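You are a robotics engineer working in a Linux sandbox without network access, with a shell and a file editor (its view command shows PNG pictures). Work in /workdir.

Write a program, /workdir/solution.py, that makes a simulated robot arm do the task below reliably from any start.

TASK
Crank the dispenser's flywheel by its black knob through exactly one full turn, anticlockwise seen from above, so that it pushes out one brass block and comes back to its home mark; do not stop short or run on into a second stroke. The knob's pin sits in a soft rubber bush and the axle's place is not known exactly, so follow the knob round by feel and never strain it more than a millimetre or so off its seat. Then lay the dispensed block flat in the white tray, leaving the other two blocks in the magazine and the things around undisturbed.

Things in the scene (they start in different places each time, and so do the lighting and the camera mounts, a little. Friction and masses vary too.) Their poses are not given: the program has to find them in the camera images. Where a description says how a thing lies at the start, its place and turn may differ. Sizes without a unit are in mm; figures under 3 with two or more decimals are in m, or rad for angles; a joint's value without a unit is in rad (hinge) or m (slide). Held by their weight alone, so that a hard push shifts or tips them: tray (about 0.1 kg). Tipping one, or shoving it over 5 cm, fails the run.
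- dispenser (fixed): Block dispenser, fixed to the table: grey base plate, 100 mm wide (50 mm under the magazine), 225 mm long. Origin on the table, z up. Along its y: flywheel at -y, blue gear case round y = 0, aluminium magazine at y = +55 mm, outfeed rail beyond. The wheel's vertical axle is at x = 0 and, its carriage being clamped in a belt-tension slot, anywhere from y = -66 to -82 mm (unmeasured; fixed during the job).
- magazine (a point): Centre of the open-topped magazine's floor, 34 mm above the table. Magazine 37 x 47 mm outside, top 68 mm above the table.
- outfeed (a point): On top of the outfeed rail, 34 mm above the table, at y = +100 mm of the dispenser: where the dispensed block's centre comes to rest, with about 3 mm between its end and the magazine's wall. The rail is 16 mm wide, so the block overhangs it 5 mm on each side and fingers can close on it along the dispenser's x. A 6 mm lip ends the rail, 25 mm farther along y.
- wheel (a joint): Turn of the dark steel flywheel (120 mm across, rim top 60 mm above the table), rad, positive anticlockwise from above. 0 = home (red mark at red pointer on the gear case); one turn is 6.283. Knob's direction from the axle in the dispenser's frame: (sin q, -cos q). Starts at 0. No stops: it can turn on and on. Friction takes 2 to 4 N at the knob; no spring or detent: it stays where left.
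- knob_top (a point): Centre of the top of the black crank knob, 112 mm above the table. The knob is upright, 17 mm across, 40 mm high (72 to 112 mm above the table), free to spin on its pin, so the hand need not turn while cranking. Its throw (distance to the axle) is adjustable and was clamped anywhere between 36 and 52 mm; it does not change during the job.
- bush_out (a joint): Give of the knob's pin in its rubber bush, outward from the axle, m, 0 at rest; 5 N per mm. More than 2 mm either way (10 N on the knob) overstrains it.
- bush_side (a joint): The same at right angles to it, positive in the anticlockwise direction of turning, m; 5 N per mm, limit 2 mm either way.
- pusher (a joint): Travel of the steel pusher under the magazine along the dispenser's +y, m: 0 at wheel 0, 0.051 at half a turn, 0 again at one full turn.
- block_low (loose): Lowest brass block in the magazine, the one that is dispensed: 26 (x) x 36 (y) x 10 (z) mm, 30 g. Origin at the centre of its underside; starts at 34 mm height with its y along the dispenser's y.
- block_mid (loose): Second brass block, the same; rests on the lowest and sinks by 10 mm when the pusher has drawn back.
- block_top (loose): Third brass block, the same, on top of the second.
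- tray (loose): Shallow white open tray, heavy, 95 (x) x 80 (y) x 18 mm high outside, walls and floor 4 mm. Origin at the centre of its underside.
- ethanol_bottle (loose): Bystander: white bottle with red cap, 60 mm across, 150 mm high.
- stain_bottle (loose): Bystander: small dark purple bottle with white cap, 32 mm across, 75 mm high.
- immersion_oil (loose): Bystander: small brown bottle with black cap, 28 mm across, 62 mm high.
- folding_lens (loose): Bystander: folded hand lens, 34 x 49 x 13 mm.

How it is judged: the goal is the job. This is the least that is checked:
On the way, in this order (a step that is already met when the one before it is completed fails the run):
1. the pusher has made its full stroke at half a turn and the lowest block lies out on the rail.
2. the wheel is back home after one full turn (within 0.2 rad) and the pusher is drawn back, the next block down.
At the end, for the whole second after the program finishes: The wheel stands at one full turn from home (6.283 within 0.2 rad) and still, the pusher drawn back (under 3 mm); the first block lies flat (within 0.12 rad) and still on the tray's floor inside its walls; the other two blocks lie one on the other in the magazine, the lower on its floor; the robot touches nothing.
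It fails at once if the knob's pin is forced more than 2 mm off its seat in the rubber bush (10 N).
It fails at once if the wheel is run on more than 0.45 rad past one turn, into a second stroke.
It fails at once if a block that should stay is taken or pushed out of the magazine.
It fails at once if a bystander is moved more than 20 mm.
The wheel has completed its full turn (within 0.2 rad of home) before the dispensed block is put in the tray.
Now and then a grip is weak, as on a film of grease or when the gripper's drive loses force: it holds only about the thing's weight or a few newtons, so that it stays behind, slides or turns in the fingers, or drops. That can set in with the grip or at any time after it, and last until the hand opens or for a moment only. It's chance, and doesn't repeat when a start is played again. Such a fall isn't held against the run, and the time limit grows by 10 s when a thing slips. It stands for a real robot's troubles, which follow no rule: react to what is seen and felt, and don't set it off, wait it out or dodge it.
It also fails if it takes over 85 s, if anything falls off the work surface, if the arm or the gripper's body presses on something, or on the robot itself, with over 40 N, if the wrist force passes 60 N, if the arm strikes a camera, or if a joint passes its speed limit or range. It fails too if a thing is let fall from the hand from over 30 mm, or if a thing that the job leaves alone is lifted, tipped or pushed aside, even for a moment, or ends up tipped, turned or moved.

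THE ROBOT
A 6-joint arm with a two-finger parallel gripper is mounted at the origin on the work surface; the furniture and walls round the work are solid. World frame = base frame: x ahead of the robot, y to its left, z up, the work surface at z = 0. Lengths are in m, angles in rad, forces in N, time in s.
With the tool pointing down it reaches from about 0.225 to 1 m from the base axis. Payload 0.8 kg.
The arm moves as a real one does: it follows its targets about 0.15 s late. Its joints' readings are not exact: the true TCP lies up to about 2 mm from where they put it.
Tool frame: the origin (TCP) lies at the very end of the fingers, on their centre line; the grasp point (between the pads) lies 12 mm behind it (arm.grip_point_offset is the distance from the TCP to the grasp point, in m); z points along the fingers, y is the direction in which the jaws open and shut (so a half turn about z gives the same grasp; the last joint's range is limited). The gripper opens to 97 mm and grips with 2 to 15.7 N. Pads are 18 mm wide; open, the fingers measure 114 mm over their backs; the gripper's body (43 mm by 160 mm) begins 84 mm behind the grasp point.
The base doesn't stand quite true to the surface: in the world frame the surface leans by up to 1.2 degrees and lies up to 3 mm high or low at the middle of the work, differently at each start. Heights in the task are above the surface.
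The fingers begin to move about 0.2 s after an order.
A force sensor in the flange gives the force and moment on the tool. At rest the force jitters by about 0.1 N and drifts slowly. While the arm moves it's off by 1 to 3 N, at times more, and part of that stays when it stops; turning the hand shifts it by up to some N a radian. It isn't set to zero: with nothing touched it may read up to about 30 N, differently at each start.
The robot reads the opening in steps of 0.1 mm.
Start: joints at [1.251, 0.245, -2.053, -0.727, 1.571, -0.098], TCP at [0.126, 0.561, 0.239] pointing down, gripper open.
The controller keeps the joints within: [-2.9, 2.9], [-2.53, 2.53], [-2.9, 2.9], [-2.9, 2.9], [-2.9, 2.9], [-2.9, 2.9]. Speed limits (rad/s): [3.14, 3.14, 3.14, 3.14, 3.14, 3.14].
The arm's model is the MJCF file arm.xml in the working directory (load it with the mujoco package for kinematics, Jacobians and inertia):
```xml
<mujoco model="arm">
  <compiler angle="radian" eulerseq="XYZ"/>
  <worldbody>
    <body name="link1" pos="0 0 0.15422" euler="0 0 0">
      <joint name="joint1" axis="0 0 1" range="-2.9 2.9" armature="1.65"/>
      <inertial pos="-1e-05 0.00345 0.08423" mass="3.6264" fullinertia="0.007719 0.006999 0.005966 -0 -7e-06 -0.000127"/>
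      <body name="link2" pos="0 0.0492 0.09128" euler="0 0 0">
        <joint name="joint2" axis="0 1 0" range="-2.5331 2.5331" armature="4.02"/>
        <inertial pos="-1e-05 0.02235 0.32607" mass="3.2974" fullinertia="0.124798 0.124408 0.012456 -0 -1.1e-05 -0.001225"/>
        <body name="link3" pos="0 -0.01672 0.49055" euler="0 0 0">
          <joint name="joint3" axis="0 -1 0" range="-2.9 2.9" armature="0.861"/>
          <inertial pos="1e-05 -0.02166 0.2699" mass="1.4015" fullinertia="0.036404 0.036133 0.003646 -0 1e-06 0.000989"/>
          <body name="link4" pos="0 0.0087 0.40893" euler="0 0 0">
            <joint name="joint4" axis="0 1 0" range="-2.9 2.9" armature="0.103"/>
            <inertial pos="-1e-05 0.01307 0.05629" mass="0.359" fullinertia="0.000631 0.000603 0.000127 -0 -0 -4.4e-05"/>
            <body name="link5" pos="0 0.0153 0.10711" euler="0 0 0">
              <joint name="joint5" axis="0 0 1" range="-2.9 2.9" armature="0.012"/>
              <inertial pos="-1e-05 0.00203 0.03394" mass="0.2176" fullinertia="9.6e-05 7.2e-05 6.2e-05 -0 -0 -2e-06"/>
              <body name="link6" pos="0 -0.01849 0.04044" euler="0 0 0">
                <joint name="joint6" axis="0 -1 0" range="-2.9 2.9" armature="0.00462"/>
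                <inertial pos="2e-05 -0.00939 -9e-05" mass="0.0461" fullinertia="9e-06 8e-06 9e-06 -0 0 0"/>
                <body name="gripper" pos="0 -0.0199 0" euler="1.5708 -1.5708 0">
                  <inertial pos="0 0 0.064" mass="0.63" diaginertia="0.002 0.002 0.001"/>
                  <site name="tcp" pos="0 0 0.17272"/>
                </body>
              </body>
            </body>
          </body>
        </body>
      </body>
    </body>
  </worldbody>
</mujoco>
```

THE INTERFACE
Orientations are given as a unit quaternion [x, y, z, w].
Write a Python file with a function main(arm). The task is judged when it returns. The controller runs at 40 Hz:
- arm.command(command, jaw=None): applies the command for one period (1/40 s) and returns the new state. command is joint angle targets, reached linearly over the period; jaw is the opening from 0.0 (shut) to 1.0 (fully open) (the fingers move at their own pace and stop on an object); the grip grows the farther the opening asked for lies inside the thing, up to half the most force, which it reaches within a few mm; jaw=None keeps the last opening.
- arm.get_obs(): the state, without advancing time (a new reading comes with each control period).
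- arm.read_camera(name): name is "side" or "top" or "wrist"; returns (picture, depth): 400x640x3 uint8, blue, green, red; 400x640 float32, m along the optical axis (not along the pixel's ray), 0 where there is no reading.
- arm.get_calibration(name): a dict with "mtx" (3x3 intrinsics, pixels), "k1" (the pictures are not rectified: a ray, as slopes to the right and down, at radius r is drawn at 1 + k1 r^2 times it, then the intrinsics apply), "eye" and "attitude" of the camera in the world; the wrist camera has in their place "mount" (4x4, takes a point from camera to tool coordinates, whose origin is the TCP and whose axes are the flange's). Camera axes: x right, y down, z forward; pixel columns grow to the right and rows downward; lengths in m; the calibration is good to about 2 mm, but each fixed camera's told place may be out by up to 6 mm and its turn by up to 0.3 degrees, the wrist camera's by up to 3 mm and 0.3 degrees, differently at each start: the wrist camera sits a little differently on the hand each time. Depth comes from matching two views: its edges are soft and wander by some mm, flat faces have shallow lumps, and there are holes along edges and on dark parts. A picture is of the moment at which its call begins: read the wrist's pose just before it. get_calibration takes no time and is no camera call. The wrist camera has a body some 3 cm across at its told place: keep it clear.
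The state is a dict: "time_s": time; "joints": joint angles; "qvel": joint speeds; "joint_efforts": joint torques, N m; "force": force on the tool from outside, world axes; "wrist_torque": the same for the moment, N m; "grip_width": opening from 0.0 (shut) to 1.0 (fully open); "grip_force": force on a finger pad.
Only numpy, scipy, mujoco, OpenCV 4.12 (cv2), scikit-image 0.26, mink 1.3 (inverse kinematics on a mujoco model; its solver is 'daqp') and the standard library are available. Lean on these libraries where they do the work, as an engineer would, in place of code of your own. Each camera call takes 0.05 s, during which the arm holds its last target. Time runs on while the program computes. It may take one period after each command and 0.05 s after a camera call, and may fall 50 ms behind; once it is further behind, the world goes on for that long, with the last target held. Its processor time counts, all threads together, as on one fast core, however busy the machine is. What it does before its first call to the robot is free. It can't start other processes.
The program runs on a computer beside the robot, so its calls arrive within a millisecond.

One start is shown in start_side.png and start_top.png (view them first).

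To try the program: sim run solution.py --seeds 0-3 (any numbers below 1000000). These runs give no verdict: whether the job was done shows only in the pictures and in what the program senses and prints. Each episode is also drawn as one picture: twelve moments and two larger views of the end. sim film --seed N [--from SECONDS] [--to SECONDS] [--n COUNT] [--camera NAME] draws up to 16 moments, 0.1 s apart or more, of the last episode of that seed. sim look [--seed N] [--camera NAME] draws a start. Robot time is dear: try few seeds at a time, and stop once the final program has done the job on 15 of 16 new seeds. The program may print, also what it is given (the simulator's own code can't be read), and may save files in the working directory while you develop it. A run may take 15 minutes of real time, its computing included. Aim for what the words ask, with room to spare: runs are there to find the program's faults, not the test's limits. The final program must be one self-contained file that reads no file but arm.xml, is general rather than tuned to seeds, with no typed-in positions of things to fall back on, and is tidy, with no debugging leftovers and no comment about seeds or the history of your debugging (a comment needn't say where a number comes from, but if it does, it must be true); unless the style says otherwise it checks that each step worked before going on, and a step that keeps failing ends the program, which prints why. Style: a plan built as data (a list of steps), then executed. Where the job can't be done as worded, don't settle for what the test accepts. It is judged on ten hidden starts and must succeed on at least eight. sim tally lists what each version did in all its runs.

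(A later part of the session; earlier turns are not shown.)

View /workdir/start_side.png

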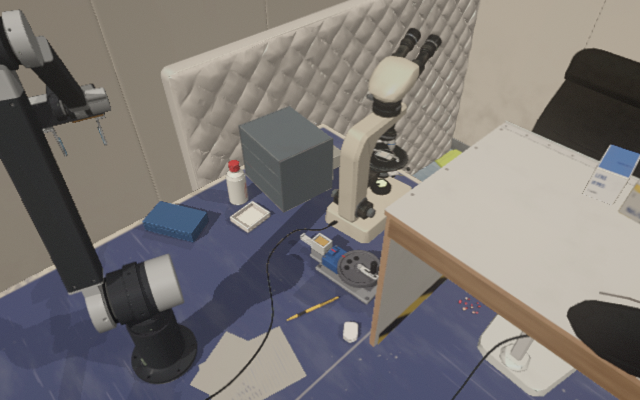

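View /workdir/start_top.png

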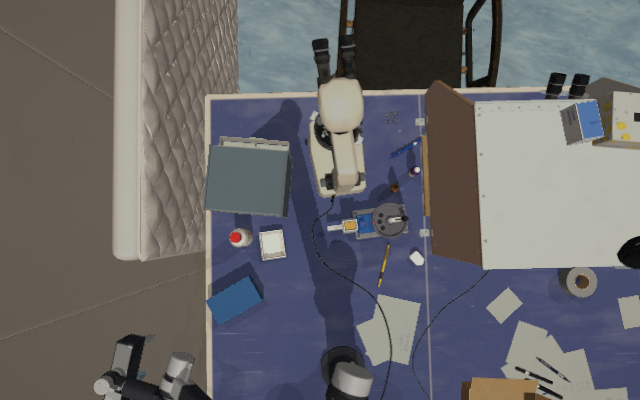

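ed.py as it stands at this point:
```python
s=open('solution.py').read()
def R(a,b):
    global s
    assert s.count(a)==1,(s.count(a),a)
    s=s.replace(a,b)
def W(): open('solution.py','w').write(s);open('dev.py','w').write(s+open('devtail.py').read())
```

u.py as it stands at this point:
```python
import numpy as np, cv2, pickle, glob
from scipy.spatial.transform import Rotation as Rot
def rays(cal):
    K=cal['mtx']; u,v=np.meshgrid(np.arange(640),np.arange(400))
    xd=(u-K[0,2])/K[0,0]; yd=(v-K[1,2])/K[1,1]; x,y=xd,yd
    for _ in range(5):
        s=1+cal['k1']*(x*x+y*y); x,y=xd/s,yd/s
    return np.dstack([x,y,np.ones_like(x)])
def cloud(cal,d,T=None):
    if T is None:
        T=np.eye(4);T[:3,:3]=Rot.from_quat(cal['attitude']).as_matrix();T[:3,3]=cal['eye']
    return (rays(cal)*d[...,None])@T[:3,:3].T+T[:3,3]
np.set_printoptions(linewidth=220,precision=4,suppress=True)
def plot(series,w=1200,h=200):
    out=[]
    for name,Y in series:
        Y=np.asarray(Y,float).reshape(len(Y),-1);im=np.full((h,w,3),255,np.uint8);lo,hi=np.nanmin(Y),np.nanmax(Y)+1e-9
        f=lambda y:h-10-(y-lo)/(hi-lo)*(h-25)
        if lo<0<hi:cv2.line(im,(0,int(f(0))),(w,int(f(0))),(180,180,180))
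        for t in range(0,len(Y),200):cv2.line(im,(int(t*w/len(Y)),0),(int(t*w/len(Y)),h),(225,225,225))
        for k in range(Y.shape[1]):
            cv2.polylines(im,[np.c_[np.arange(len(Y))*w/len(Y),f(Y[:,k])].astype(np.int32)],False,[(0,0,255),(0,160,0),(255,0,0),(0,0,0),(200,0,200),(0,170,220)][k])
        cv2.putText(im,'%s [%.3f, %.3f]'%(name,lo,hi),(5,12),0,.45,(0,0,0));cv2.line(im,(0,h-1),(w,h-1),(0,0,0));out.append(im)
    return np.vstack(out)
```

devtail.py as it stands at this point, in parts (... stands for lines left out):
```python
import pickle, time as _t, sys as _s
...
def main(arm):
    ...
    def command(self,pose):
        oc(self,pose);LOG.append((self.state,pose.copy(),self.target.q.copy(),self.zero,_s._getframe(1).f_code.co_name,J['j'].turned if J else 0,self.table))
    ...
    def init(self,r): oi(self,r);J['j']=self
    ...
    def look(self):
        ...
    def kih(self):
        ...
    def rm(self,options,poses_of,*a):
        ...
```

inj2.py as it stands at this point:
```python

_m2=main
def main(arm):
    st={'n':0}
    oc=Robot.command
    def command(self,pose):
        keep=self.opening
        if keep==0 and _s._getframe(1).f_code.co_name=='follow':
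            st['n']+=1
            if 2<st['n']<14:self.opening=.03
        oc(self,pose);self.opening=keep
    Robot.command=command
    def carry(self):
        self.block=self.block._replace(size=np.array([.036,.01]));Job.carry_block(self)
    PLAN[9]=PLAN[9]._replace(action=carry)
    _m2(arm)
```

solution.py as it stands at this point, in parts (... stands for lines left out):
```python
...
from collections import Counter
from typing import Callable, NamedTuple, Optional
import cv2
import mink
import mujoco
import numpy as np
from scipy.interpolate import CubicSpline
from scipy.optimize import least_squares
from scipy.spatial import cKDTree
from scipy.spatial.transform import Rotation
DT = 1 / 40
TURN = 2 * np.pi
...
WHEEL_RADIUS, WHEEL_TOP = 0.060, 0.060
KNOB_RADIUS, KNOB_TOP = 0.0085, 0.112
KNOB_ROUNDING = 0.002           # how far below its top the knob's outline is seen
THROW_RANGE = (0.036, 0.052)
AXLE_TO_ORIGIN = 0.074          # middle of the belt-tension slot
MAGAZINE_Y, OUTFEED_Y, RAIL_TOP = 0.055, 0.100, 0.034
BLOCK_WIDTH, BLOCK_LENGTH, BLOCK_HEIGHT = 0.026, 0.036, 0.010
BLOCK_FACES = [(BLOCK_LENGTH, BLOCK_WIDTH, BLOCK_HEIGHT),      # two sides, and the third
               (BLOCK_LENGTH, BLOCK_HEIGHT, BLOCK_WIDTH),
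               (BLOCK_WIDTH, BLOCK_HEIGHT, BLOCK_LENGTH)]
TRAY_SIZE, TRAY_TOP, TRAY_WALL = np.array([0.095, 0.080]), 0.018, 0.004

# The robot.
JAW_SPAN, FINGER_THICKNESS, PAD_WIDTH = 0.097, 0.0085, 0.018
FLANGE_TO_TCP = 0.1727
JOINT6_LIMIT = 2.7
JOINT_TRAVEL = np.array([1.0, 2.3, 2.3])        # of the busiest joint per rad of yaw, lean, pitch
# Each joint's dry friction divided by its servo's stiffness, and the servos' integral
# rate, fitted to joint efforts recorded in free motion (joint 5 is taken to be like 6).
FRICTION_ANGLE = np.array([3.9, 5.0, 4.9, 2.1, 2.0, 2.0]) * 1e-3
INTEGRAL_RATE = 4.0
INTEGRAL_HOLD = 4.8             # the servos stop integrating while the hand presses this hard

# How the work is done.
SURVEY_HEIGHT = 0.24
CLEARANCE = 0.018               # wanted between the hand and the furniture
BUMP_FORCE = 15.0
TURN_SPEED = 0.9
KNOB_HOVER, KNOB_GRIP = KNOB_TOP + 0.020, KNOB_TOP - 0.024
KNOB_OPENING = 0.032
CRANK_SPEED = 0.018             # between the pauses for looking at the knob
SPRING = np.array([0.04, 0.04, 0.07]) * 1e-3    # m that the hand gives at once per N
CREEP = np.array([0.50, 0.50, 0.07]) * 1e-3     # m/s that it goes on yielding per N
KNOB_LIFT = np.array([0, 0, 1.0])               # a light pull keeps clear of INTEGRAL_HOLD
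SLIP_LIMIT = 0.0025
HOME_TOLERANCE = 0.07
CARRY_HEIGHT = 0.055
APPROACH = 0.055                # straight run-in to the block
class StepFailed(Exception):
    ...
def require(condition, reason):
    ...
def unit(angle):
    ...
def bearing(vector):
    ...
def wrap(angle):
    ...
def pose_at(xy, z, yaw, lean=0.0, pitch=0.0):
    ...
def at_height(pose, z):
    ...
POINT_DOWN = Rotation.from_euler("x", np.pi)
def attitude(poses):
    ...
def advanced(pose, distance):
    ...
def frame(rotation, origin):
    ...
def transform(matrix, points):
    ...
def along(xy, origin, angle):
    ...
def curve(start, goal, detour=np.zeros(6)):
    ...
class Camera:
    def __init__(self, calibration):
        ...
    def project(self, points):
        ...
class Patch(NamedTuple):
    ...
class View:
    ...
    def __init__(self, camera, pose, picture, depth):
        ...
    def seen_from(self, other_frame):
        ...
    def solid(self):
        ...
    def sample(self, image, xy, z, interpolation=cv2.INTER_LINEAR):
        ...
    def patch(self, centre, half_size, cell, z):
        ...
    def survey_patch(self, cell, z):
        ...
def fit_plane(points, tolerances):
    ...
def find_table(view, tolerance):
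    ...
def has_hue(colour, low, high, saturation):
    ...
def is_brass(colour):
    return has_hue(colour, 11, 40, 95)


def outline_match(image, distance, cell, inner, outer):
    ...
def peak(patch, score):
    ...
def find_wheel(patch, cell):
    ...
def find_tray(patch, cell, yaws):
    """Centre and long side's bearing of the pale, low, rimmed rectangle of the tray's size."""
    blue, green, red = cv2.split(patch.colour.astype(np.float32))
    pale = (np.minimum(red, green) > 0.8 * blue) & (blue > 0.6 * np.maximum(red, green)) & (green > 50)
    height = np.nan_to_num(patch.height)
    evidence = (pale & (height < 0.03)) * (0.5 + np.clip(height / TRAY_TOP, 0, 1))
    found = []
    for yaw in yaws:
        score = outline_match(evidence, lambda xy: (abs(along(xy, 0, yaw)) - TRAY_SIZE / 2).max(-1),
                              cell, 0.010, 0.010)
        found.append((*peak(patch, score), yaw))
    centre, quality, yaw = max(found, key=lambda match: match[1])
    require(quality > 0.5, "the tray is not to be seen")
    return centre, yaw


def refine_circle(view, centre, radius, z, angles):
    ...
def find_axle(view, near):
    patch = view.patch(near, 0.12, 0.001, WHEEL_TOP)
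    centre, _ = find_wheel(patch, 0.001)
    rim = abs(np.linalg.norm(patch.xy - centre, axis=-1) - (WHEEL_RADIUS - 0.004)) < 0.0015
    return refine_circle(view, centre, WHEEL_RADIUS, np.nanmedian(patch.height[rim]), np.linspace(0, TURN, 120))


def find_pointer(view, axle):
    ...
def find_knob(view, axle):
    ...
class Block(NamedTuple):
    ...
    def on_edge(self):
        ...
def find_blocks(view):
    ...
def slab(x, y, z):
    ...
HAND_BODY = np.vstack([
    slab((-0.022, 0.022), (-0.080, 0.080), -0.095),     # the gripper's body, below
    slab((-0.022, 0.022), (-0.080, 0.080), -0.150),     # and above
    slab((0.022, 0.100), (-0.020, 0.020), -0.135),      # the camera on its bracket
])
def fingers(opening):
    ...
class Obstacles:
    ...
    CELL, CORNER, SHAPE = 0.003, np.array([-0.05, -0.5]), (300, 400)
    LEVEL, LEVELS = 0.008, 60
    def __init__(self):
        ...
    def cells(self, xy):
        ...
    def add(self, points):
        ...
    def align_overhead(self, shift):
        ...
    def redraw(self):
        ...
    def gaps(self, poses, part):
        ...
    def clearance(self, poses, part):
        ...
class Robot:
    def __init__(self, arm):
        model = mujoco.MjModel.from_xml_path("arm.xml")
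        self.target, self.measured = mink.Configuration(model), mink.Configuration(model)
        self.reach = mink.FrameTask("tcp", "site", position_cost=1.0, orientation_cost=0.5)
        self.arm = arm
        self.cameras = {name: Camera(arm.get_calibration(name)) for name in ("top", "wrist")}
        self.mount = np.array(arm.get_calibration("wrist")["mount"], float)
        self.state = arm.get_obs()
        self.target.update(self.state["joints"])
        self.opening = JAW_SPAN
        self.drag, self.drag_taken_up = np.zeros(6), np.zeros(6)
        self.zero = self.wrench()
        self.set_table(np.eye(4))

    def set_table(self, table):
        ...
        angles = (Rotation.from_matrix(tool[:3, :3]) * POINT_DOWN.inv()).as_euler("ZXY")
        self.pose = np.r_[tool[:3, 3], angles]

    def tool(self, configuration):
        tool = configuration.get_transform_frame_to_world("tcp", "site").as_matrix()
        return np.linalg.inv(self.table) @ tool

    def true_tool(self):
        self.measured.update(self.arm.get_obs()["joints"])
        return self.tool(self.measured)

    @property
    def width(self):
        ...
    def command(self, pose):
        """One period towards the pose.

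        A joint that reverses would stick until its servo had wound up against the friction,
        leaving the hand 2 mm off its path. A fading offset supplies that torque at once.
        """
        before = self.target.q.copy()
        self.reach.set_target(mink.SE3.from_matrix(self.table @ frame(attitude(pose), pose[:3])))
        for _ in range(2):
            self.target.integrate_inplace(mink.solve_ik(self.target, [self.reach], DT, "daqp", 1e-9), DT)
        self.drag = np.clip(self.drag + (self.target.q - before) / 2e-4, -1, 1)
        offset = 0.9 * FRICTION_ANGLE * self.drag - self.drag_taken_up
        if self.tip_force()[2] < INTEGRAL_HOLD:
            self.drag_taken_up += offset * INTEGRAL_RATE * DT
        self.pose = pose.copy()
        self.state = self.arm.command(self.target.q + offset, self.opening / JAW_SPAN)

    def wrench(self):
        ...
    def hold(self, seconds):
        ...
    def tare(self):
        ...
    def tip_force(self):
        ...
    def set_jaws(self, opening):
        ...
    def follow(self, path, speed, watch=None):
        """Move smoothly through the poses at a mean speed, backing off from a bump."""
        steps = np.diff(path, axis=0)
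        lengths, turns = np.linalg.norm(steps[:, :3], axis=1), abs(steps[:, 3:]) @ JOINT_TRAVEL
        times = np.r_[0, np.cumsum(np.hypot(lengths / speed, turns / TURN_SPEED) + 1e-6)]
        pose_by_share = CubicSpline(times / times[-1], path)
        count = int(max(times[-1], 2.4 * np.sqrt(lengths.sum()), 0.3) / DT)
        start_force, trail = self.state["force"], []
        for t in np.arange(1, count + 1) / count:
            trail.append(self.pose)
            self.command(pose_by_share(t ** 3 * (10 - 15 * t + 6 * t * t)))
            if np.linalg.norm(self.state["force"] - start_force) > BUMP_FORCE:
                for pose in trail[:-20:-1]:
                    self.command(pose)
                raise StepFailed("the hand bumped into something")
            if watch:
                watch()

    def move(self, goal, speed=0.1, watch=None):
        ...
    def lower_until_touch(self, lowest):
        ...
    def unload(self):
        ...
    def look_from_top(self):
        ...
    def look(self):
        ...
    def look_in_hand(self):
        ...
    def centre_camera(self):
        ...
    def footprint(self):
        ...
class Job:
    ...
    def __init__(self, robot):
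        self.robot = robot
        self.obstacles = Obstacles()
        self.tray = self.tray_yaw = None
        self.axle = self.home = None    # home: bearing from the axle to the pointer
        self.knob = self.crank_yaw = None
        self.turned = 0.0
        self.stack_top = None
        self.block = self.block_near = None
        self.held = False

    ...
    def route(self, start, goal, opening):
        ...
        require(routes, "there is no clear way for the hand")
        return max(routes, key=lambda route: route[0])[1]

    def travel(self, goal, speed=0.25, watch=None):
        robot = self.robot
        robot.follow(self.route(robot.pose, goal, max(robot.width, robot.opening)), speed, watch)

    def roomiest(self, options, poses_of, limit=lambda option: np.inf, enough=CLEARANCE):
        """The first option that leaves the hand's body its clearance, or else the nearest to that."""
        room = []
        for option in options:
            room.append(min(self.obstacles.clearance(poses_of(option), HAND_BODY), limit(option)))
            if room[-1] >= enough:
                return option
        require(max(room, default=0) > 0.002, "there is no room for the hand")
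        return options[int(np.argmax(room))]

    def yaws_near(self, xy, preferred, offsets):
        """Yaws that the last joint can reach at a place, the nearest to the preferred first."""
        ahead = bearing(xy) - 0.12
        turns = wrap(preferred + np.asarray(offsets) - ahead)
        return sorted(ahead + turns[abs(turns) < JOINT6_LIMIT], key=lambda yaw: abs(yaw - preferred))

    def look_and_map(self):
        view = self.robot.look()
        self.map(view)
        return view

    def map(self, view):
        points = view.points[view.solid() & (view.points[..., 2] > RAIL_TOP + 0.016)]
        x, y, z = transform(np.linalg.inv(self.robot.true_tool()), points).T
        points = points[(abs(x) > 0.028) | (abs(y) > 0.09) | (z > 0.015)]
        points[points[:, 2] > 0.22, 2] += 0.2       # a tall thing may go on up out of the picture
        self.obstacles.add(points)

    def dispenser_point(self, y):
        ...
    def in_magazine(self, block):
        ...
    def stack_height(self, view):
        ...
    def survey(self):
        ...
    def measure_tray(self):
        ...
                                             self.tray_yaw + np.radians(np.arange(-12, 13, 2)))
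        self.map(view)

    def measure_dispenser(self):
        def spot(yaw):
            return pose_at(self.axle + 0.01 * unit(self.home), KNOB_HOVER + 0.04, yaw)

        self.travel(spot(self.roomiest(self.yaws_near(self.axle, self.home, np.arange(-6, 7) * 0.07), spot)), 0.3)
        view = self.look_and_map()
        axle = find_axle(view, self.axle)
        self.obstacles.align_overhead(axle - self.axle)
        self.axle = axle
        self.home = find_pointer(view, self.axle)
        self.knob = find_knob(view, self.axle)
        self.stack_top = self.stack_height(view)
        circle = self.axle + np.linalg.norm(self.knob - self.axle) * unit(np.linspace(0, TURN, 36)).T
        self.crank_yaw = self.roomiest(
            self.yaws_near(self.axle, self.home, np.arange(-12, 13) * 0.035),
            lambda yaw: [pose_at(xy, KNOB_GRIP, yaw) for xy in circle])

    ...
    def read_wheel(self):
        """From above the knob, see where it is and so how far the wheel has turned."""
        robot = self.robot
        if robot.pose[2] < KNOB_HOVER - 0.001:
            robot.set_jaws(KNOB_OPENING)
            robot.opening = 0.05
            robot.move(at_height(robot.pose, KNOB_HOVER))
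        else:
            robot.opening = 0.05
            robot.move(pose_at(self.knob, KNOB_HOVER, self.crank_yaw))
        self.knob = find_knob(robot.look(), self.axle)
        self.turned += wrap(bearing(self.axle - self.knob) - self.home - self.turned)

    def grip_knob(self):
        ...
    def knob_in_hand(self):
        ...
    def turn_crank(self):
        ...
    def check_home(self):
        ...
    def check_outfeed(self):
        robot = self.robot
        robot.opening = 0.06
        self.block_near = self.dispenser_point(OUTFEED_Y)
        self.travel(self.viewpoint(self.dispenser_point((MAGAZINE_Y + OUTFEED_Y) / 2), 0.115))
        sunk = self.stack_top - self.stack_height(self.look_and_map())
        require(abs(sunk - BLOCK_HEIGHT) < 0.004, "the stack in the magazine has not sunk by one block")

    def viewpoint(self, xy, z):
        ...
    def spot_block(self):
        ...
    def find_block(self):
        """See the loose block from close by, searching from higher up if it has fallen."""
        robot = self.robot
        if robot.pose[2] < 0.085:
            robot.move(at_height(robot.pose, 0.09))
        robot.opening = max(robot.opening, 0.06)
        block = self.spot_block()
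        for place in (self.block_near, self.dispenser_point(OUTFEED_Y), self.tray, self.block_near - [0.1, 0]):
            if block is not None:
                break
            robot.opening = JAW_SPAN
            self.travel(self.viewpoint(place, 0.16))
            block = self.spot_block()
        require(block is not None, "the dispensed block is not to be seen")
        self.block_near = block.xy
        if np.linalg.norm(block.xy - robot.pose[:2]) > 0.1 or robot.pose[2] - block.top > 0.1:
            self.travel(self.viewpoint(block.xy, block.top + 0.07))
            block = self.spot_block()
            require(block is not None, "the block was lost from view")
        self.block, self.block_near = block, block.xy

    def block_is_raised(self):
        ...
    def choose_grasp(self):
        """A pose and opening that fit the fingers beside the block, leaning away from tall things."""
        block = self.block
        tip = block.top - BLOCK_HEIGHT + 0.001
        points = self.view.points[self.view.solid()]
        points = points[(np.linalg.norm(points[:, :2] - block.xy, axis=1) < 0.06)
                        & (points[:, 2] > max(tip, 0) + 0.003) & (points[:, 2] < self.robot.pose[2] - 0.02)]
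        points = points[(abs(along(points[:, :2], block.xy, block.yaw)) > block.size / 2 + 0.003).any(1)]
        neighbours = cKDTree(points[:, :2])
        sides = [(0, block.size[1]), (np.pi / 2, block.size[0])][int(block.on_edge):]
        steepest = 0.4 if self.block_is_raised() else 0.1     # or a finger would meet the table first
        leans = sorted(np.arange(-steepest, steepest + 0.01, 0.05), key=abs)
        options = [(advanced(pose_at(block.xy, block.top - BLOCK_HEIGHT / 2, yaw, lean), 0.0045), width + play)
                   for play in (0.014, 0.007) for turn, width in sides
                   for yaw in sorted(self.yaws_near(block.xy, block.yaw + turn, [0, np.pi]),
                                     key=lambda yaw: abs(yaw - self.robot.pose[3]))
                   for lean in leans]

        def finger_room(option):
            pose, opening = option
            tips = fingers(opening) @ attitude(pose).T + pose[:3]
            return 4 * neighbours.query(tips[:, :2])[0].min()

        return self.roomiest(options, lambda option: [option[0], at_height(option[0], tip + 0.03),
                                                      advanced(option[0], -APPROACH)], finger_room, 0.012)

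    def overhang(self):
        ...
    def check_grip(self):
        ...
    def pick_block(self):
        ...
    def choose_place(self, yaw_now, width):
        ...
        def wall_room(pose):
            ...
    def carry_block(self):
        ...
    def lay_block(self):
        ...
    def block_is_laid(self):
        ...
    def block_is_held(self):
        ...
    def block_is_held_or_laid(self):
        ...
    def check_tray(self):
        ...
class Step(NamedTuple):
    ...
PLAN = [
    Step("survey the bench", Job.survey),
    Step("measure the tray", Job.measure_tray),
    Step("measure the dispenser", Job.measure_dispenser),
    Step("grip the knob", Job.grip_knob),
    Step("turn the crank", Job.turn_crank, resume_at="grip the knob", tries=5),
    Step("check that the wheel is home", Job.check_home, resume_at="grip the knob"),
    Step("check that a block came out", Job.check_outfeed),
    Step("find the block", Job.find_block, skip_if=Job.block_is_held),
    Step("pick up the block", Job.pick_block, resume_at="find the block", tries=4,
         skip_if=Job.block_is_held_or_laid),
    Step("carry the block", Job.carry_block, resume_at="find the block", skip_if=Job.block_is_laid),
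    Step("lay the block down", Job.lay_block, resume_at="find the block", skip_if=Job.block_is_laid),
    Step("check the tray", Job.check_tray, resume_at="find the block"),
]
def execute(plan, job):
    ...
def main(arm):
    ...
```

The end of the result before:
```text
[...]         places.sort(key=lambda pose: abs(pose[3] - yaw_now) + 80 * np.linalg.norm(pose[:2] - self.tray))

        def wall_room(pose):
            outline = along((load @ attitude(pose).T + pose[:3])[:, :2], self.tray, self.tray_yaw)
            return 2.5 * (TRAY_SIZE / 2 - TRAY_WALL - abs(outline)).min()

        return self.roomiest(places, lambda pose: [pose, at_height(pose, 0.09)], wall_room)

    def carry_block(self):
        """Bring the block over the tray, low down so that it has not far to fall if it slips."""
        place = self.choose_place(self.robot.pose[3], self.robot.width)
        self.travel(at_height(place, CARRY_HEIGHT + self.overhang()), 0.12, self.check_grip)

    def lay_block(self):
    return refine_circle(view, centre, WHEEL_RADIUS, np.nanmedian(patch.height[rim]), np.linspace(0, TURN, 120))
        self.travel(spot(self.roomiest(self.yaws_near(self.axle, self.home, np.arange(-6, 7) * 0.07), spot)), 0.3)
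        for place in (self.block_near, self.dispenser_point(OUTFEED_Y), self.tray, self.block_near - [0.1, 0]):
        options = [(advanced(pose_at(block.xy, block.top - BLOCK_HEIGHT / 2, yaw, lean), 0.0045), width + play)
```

```bash
cd /workdir; python - <<'E'
from ed import *
R("        if self.tip_force()[2] < INTEGRAL_HOLD:","        if self.zero is None or self.tip_force()[2] < INTEGRAL_HOLD:")
R("        self.zero = self.wrench()\n","        self.zero = None            # the wrench without contact, good only near where it was read\n")
R("        start_force, trail = self.state[\"force\"], []\n","        start_force, trail, self.zero = self.state[\"force\"], [], None\n")
R("        robot.opening = max(robot.opening, 0.06)\n","        if robot.opening < LOOK_OPENING:\n            robot.set_jaws(LOOK_OPENING)\n")
R("        robot.opening = 0.06\n","        robot.opening = LOOK_OPENING\n")
R("KNOB_OPENING = 0.032\n","KNOB_OPENING, LOOK_OPENING = 0.032, 0.060\n")
R('''            robot.opening = 0.05
            robot.move(at_height(robot.pose, KNOB_HOVER))
        else:
            robot.opening = 0.05
            robot.move(pose_at(self.knob, KNOB_HOVER, self.crank_yaw))
''','''            above = robot.pose[:2]
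        else:
            above = self.axle - np.linalg.norm(self.knob - self.axle) * unit(self.home + self.turned)
        robot.opening = LOOK_OPENING
        robot.move(pose_at(above, KNOB_HOVER, self.crank_yaw))
''')
R("        self.block = self.block_near = None\n","        self.block = self.block_near = self.block_view = None\n")
import ed
ed.s=ed.s.replace("self.view","self.block_view").replace("self.block_viewpoint","self.viewpoint")
R("        ahead = bearing(xy) - 0.12\n","        ahead = bearing(xy) - np.arcsin(ARM_SIDE_OFFSET / np.linalg.norm(xy))\n")
R("FLANGE_TO_TCP = 0.1727\n","FLANGE_TO_TCP, ARM_SIDE_OFFSET = 0.1727, 0.0565\n")
R('''    return refine_circle(view, centre, WHEEL_RADIUS, np.nanmedian(patch.height[rim]), np.linspace(0, TURN, 120))
''','''    z = np.nanmedian(patch.height[rim])
    return refine_circle(view, centre, WHEEL_RADIUS, z, np.linspace(0, TURN, 120))
''')
R('''        self.travel(spot(self.roomiest(self.yaws_near(self.axle, self.home, np.arange(-6, 7) * 0.07), spot)), 0.3)
''','''        yaws = self.yaws_near(self.axle, self.home, np.arange(-6, 7) * 0.07)
        self.travel(spot(self.roomiest(yaws, spot)), 0.3)
''')
R('''        for place in (self.block_near, self.dispenser_point(OUTFEED_Y), self.tray, self.block_near - [0.1, 0]):
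''','''        nearer_base = self.block_near - 0.1 * unit(bearing(self.block_near))
        for place in (self.block_near, self.dispenser_point(OUTFEED_Y), self.tray, nearer_base):
''')
R('''        options = [(advanced(pose_at(block.xy, block.top - BLOCK_HEIGHT / 2, yaw, lean), 0.0045), width + play)
''','''        middle = block.top - BLOCK_HEIGHT / 2
        options = [(advanced(pose_at(block.xy, middle, yaw, lean), 0.0045), width + play)
''')
R("    def true_tool(self):","    def measured_tool(self):")
ed.s=ed.s.replace("true_tool","measured_tool")
R('''    def map(self, view):
''','''    def map(self, view):
        """Add what stands above the rail, except the hand itself, to the obstacles."""
''')
R('''    def roomiest(self, options, poses_of, limit=lambda option: np.inf, enough=CLEARANCE):
        """The first option that leaves the hand's body its clearance, or else the nearest to that."""
''','''    def roomiest(self, options, poses_of, limit=lambda option: np.inf, enough=CLEARANCE):
        """The first option that leaves the hand's body enough room, or else the nearest to that.

        limit(option) is any other room that counts too, such as the fingers' scaled up.
        """
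''')
W()
E
sed -i 's/self.target.q.copy(),self.zero,/self.target.q.copy(),self.wrench() if self.zero is None else self.zero,/' devtail.py; cat solution.py devtail.py > dev.py
sed -i 's/2<st\[.n.\]<14/2<st["n"]<27/; /PLAN\[9\]/d' inj2.py; sed -i 's/self.opening=.03$/self.opening=.036/' inj2.py; cat dev.py inj2.py > devi.py; sim run devi.py --seeds 16 | sed -e 's/np.float64//g' -e 's/array//g'
python - <<'E'
from u import *
import solution as S,sys
op=S.peak;Q={}
def pk(p,s):
    r=op(p,s);n=sys._getframe(1).f_code.co_name;T[n]=max(T.get(n,0),r[1]);return r
S.peak=pk
for f in sorted(glob.glob('d/w_*')):
    T={};D=pickle.load(open(f,'rb'));c=D['top_cal'];v=S.View(S.Camera(c),S.frame(Rot.from_quat(c['attitude']).as_matrix(),c['eye']),*D['top']);v=v.seen_from(S.find_table(v,.004))
    S.find_wheel(v.survey_patch(.003,.06),.003);S.find_tray(v.survey_patch(.004,.018),.004,np.radians(np.arange(0,180,10)));print(T)
A=[]
for f in sorted(glob.glob('d/r_*'))[2:]:
    D=pickle.load(open(f,'rb'));c=S.Camera(D['cal']);r=[]
    for x in D['im'][1:3]:
        T={};v=S.View(c,*x[1:]);S.find_knob(v,D['axle']);S.find_axle(v,D['axle']);r+=list(T.values())
    x=D['im'][-1];v=S.View(c,*x[1:]);b=S.is_brass(v.picture);hsv=cv2.cvtColor(v.picture,cv2.COLOR_BGR2HSV);k=(abs(v.points[...,2]-.0147)<.0015)&cv2.erode(b.astype(np.uint8),np.ones((9,9))).astype(bool)
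    A.append(r+(list(np.median(hsv[k],0)) if k.any() else [np.nan]*3))
print(np.nanmin(A,0),np.nanmax(A,0))
E
```

```text
seed 16: ran (51.58 s, 0.38 s of it while the program computed)
  peaks (forces smoothed over 0.04 s; joint_speed as a share of its limit): {'wrist_N': 5.99, 'joint_speed': 0.4}
  printed:
      0.0 s  done: survey the bench
      2.1 s  done: measure the tray
      4.3 s  done: measure the dispenser
      9.1 s  done: grip the knob
     34.6 s  done: turn the crank
     36.0 s  done: check that the wheel is home
     37.4 s  done: check that a block came out
     37.9 s  done: find the block
     41.0 s  done: pick up the block
     44.2 s  done: carry the block
     49.2 s  done: lay the block down
     50.2 s  done: check the tray
    The wheel is home and the block lies in the tray.
    axle [ 0.5083 -0.2192] home 1.5083775167989386 knob [ 0.5052 -0.2701] turned 6.284610639789054 yaw 1.5783775167989387 tray [0.416  0.2855] Block(xy=([0.4146, 0.2854]), top=(0.014758633127805263), yaw=(1.690539681025858), size=([0.0361, 0.0249]), tilt=(0.0013678100112391376)) ['measure_dispenser 79', 'measure_dispenser 18', 'viewpoint 31', 'choose_grasp 13', '[ 0.52  -0.041  0.035  1.538 -0.25   0.     0.039]', 'choose_place 22']
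    d/r_1799216789709.pkl
seed 16 drawn, picture: /workdir/pics/film_33_16.png
1 run
{'find_wheel': np.float32(0.8284423), 'find_tray': np.float32(0.73359776)}
{'find_wheel': np.float32(0.8023566), 'find_tray': np.float32(0.7337573)}
{'find_wheel': np.float32(0.8905115), 'find_tray': np.float32(0.7043804)}
[  0.6348   0.9189   0.6624   0.9152  15.     126.      76.5   ] [  0.7921   0.9578   0.8629   0.9523  30.     175.     253.    ]
```

```bash
cd /workdir; python - <<'E'
from ed import *
R('require(quality > 0.5, "the tray','require(quality > 0.4, "the tray')
R("has_hue(colour, 11, 40, 95)","has_hue(colour, 10, 40, 95)")
W()
E
sed -i 's/_getframe(1)/_getframe(2)/' inj2.py; cat dev.py inj2.py > devi.py; sim run devi.py --seeds 16 | sed -e 's/np.float64//g' -e 's/array//g'
```

```text
seed 16: ran (56.35 s, 0.42 s of it while the program computed)
  peaks (forces smoothed over 0.04 s; joint_speed as a share of its limit): {'wrist_N': 6.02, 'joint_speed': 0.4}
  printed:
      0.0 s  done: survey the bench
      2.1 s  done: measure the tray
      4.3 s  done: measure the dispenser
      9.1 s  done: grip the knob
     34.6 s  done: turn the crank
     36.0 s  done: check that the wheel is home
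     37.4 s  done: check that a block came out
     37.9 s  done: find the block
     41.0 s  done: pick up the block
     41.6 s  could not carry the block: the block slipped from the fingers
     43.2 s  done: find the block
     45.7 s  done: pick up the block
     48.9 s  done: carry the block
     54.0 s  done: lay the block down
     54.9 s  done: check the tray
    The wheel is home and the block lies in the tray.
    axle [ 0.5082 -0.2192] home 1.5083775167989386 knob [ 0.5052 -0.2702] turned 6.28616521921458 yaw 1.5783775167989393 tray [0.416  0.2855] Block(xy=([0.4145, 0.2846]), top=(0.014755388917090963), yaw=(1.6891422205333524), size=([0.0362, 0.0251]), tilt=(0.002773903132646817)) ['measure_dispenser 79', 'measure_dispenser 18', 'viewpoint 31', 'choose_grasp 13', '[ 0.52  -0.041  0.035  1.536 -0.25   0.     0.039]', 'choose_place 22', 'choose_grasp 13', '[ 0.519 -0.039  0.035  1.536 -0.25   0.     0.041]', 'choose_place 22']
    d/r_1799216932264.pkl
seed 16 drawn, picture: /workdir/pics/film_34_16.png
1 run
```

```bash
cd /workdir; sim run solution.py --seeds 100-107 > f1.txt; grep -v -e "done:" -e printed f1.txt | sed -e 's/peaks (.*limit)://'
```

```text
seed 100: ran (50.63 s, 0.33 s of it while the program computed)
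   {'wrist_N': 4.72, 'joint_speed': 0.36}
    The wheel is home and the block lies in the tray.
seed 101: ran (48.36 s, 0.28 s of it while the program computed)
   {'wrist_N': 8.04, 'joint_speed': 0.46}
    The wheel is home and the block lies in the tray.
seed 102: ran (49.41 s, 0.23 s of it while the program computed)
   {'wrist_N': 6.34, 'joint_speed': 0.42}
    The wheel is home and the block lies in the tray.
seed 103: ran (45.16 s, 0.28 s of it while the program computed)
   {'wrist_N': 5.14, 'joint_speed': 0.47}
    The wheel is home and the block lies in the tray.
seed 104: ran (49.01 s, 0.31 s of it while the program computed)
   {'wrist_N': 6.7, 'joint_speed': 0.35}
    The wheel is home and the block lies in the tray.
seed 105: ran (49.67 s, 0.32 s of it while the program computed)
   {'wrist_N': 4.87, 'joint_speed': 0.42}
    The wheel is home and the block lies in the tray.
seed 106: ran (44.37 s, 0.32 s of it while the program computed)
   {'wrist_N': 6.3, 'joint_speed': 0.41}
    The wheel is home and the block lies in the tray.
seed 107: ran (45.68 s, 0.25 s of it while the program computed)
   {'wrist_N': 5.29, 'joint_speed': 0.48}
    The wheel is home and the block lies in the tray.
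seed 100 drawn, picture: /workdir/pics/film_42_100.png
seed 101 drawn, picture: /workdir/pics/film_42_101.png
seed 102 drawn, picture: /workdir/pics/film_42_102.png
seed 103 drawn, picture: /workdir/pics/film_42_103.png
seed 104 drawn, picture: /workdir/pics/film_42_104.png
seed 105 drawn, picture: /workdir/pics/film_42_105.png
seed 106 drawn, picture: /workdir/pics/film_42_106.png
seed 107 drawn, picture: /workdir/pics/film_42_107.png
8 run
```

```bash
cd /workdir; sim run solution.py --seeds 108-115 > f2.txt; grep -v -e "done:" -e printed -e drawn f2.txt | sed -e 's/peaks (.*limit)://'; python - <<'E'
import cv2,glob,numpy as np
for name,rg in (('m.png',range(100,108)),('m2.png',range(108,116))):
    I=[]
    for s in rg:
        im=cv2.imread(glob.glob(f'pics/film_*_{s}.png')[0])[675:]
        a=np.hstack([im[60:400,100:500],cv2.resize(im[140:310,760:1040],(560,340),interpolation=cv2.INTER_CUBIC)]);cv2.putText(a,str(s),(5,25),0,.8,(0,255,0),2);I.append(a)
    cv2.imwrite(name,np.vstack([np.hstack(I[i:i+2]) for i in range(0,8,2)]))
E
sim tally | tail -8
```

View /workdir/m.png

View /workdir/m2.png

```text
seed 108: ran (43.69 s, 0.29 s of it while the program computed)
   {'wrist_N': 6.43, 'joint_speed': 0.42}
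    The wheel is home and the block lies in the tray.
seed 109: ran (48.37 s, 0.24 s of it while the program computed)
   {'wrist_N': 5.44, 'joint_speed': 0.38}
    The wheel is home and the block lies in the tray.
seed 110: ran (49.21 s, 0.23 s of it while the program computed)
   {'wrist_N': 5.16, 'joint_speed': 0.44}
    The wheel is home and the block lies in the tray.
seed 111: ran (50.43 s, 0.25 s of it while the program computed)
   {'wrist_N': 6.33, 'joint_speed': 0.44}
    The wheel is home and the block lies in the tray.
seed 112: ran (43.19 s, 0.24 s of it while the program computed)
   {'wrist_N': 6.02, 'joint_speed': 0.36}
    The wheel is home and the block lies in the tray.
seed 113: ran (50.23 s, 0.28 s of it while the program computed)
   {'wrist_N': 5.0, 'joint_speed': 0.4}
    The wheel is home and the block lies in the tray.
seed 114: ran (46.46 s, 0.23 s of it while the program computed)
   {'wrist_N': 5.87, 'joint_speed': 0.48}
    The wheel is home and the block lies in the tray.
seed 115: ran (47.47 s, 0.32 s of it while the program computed)
   {'wrist_N': 5.0, 'joint_speed': 0.56}
    The wheel is home and the block lies in the tray.
8 run
version 8, dev.py: 7 runs, on seeds 4,18-23; peak wrist force 9 N, highest fall 1 mm, largest shift of a thing to be left alone 1 mm
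version 9, devi.py: 3 runs, on seeds 24-26; peak wrist force 13 N, highest fall 6 mm, largest shift of a thing to be left alone 0 mm
version 10, devi.py: 3 runs, on seeds 24-26; peak wrist force 14 N, highest fall 21 mm, largest shift of a thing to be left alone 0 mm
version 11, devi.py: 2 runs, on seeds 24-25; peak wrist force 45 N, highest fall 14 mm, largest shift of a thing to be left alone 0 mm
version 12, devi.py: 1 runs, on seeds 16; peak wrist force 5 N, highest fall 2 mm, largest shift of a thing to be left alone 0 mm
version 13, devi.py: 1 runs, on seeds 16; peak wrist force 6 N, highest fall 1 mm, largest shift of a thing to be left alone 0 mm
version 14, devi.py: 1 runs, on seeds 16; peak wrist force 6 N, highest fall 1 mm, largest shift of a thing to be left alone 0 mm
version 15, solution.py as it stands: 16 runs, on seeds 100-115; peak wrist force 8 N, highest fall 1 mm, largest shift of a thing to be left alone 1 mm
```

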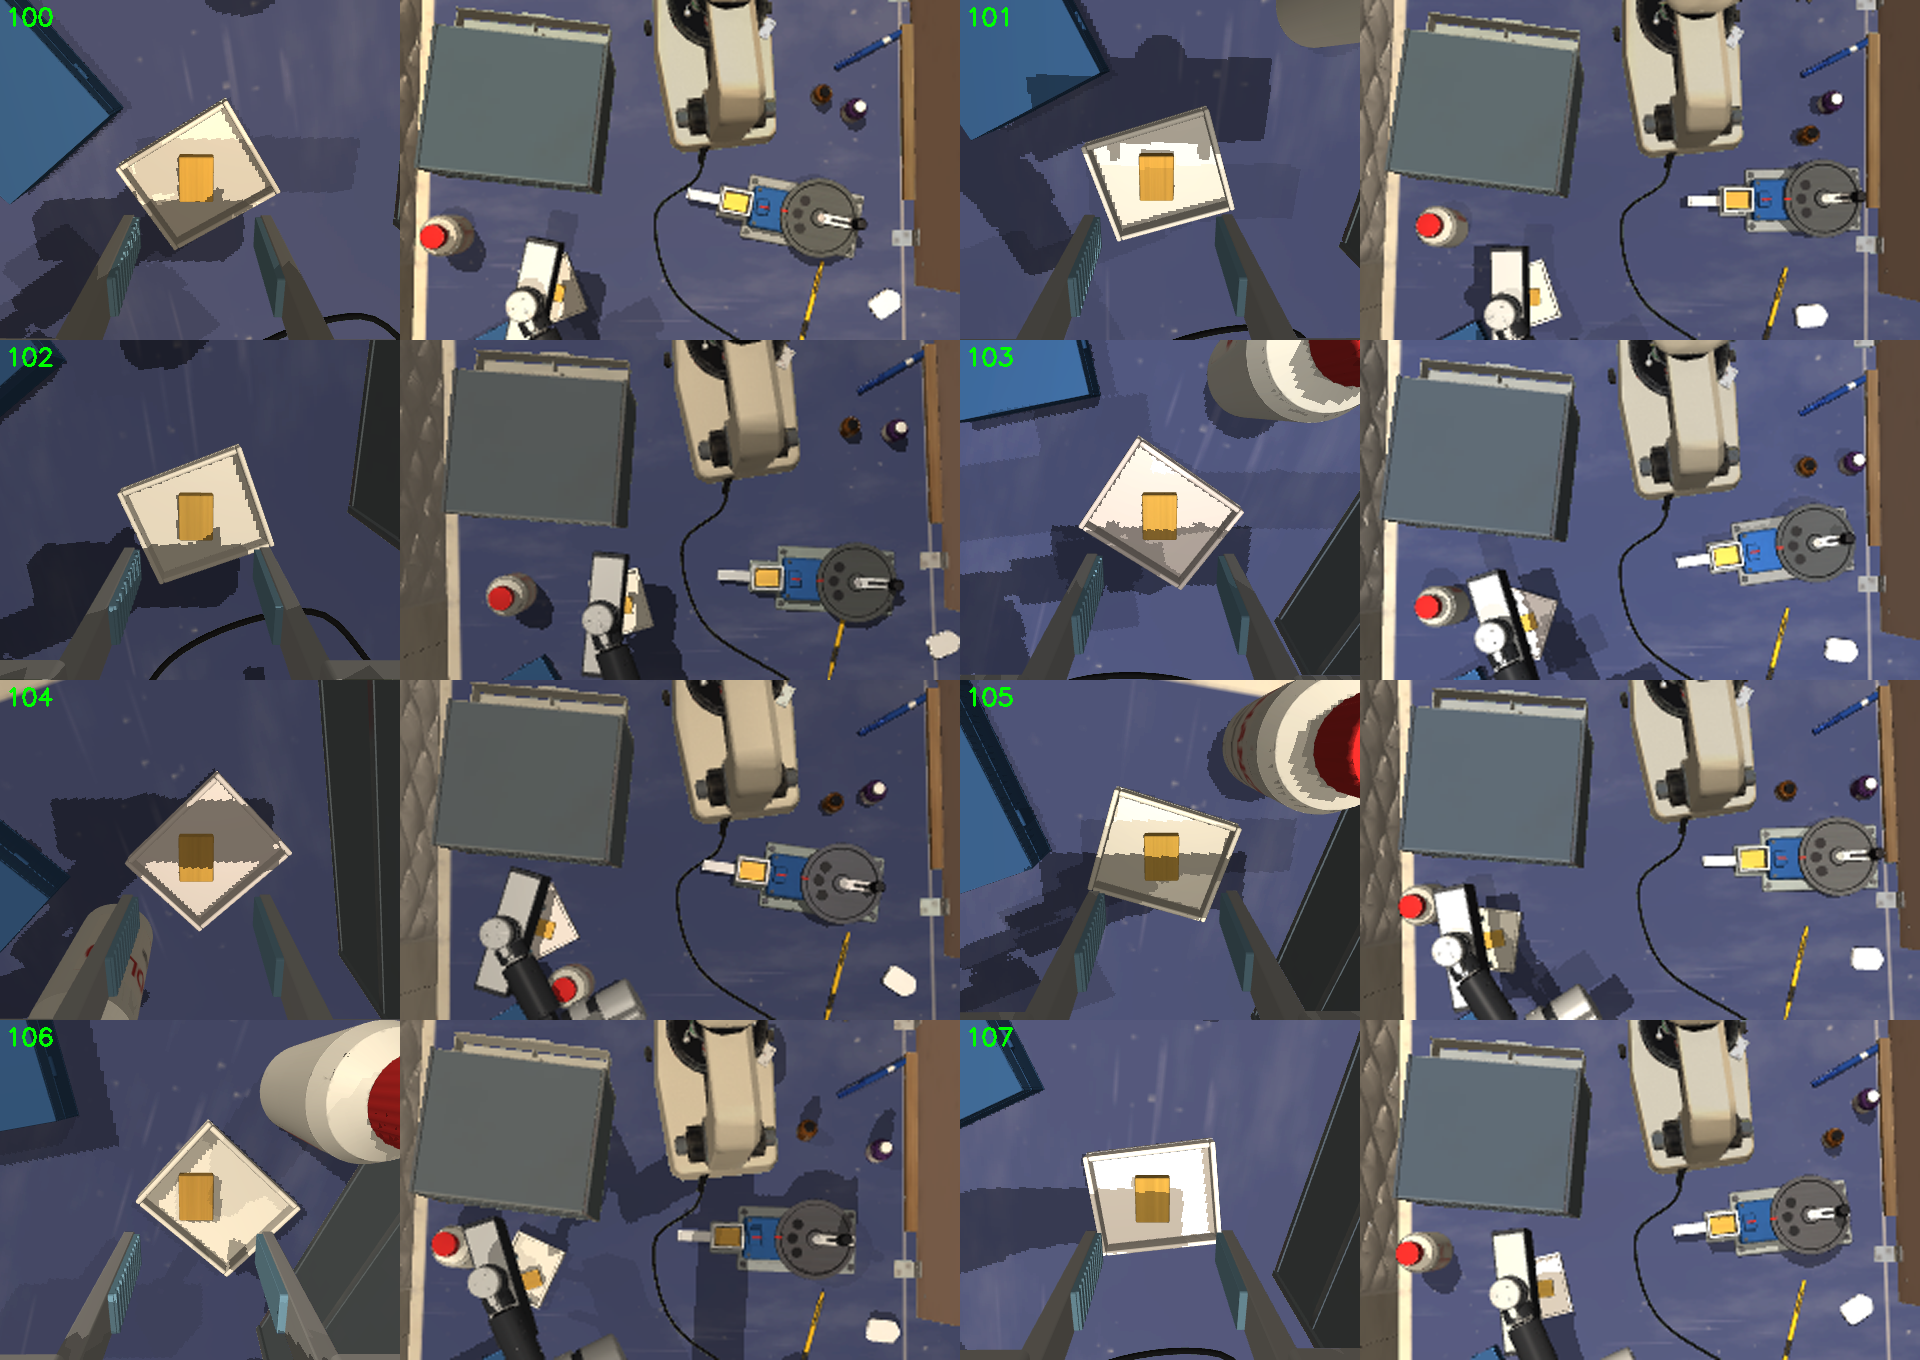

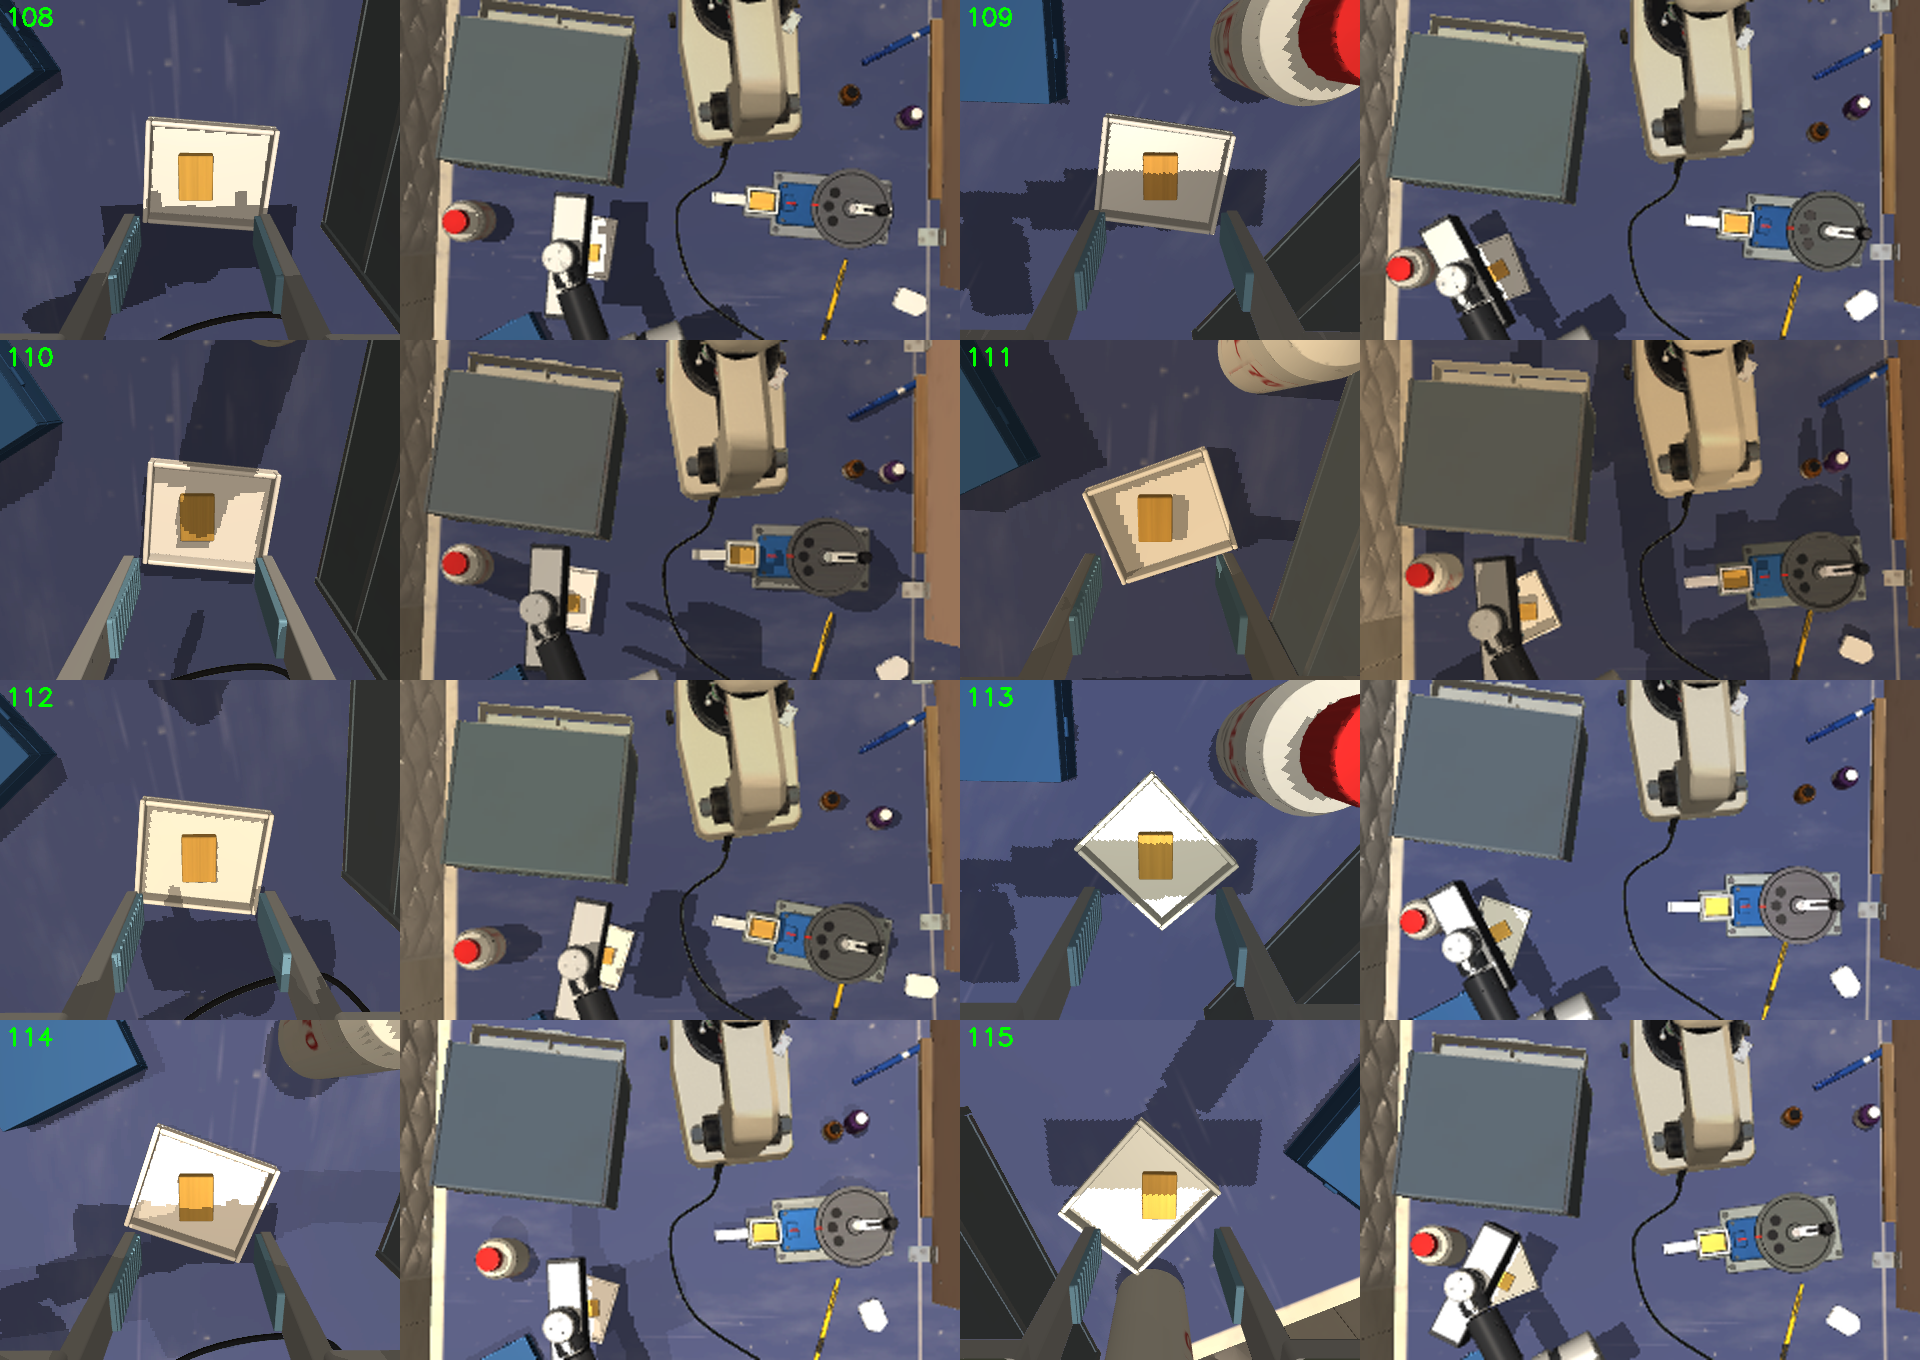

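```bash
cd /workdir; sim tally | head -9; mkdir -p /tmp/scratch; for f in *; do case $f in solution.py|arm.xml|start_*.png|pics) ;; *) mv $f /tmp/scratch/;; esac; done; rm -f .stamp; ls; grep -n -i -E "seed|debug|pickle" solution.py; tail -62 solution.py
```

```text
versions 1-3: 5 runs
version 4, dev.py: 1 runs, on seeds 0; peak wrist force 11 N, highest fall 1 mm, largest shift of a thing to be left alone 0 mm
version 5, dev.py: 2 runs, on seeds 10-11; peak wrist force 39 N, highest fall 1 mm, largest shift of a thing to be left alone 0 mm
version 6, dev.py: 2 runs, on seeds 10,13; peak wrist force 6 N, highest fall 1 mm, largest shift of a thing to be left alone 0 mm
version 7, dev.py: 6 runs, on seeds 4-9; peak wrist force 7 N, highest fall 1 mm, largest shift of a thing to be left alone 0 mm
version 8, dev.py: 7 runs, on seeds 4,18-23; peak wrist force 9 N, highest fall 1 mm, largest shift of a thing to be left alone 1 mm
version 9, devi.py: 3 runs, on seeds 24-26; peak wrist force 13 N, highest fall 6 mm, largest shift of a thing to be left alone 0 mm
version 10, devi.py: 3 runs, on seeds 24-26; peak wrist force 14 N, highest fall 21 mm, largest shift of a thing to be left alone 0 mm
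version 11, devi.py: 2 runs, on seeds 24-25; peak wrist force 45 N, highest fall 14 mm, largest shift of a thing to be left alone 0 mm
arm.xml
pics
solution.py
start_side.png
start_top.png
        inside = (abs(along(block.xy, self.tray, self.tray_yaw)) < TRAY_SIZE / 2 - TRAY_WALL - 0.009).all()
        return inside and block.tilt < 0.08 and abs(block.top - TRAY_WALL - BLOCK_HEIGHT) < 0.003

    def block_is_held(self):
        return self.held

    def block_is_held_or_laid(self):
        return self.held or self.block_is_laid()

    def check_tray(self):
        self.find_block()
        require(self.block_is_laid(), "the block does not lie flat in the tray")


class Step(NamedTuple):
    """An action that checks its own effect, and where the plan resumes if it fails."""
    name: str
    action: Callable
    resume_at: Optional[str] = None     # by default the step itself
    tries: int = 3
    skip_if: Optional[Callable] = None


PLAN = [
    Step("survey the bench", Job.survey),
    Step("measure the tray", Job.measure_tray),
    Step("measure the dispenser", Job.measure_dispenser),
    Step("grip the knob", Job.grip_knob),
    Step("turn the crank", Job.turn_crank, resume_at="grip the knob", tries=5),
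    Step("check that the wheel is home", Job.check_home, resume_at="grip the knob"),
    Step("check that a block came out", Job.check_outfeed),
    Step("find the block", Job.find_block, skip_if=Job.block_is_held),
    Step("pick up the block", Job.pick_block, resume_at="find the block", tries=4,
         skip_if=Job.block_is_held_or_laid),
    Step("carry the block", Job.carry_block, resume_at="find the block", skip_if=Job.block_is_laid),
    Step("lay the block down", Job.lay_block, resume_at="find the block", skip_if=Job.block_is_laid),
    Step("check the tray", Job.check_tray, resume_at="find the block"),
]


def execute(plan, job):
    names, failures, index = [step.name for step in plan], Counter(), 0
    while index < len(plan):
        step = plan[index]
        try:
            if not (step.skip_if and step.skip_if(job)):
                step.action(job)
                print(f"{job.robot.state['time_s']:5.1f} s  done: {step.name}")
            index += 1
        except StepFailed as reason:
            failures[step.name] += 1
            print(f"{job.robot.state['time_s']:5.1f} s  could not {step.name}: {reason}")
            if failures[step.name] >= step.tries:
                print(f"Giving up after {step.tries} tries to {step.name}.")
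                return
            index = names.index(step.resume_at or step.name)
    print("The wheel is home and the block lies in the tray.")


def main(arm):
    cv2.setNumThreads(1)
    execute(PLAN, Job(Robot(arm)))
```

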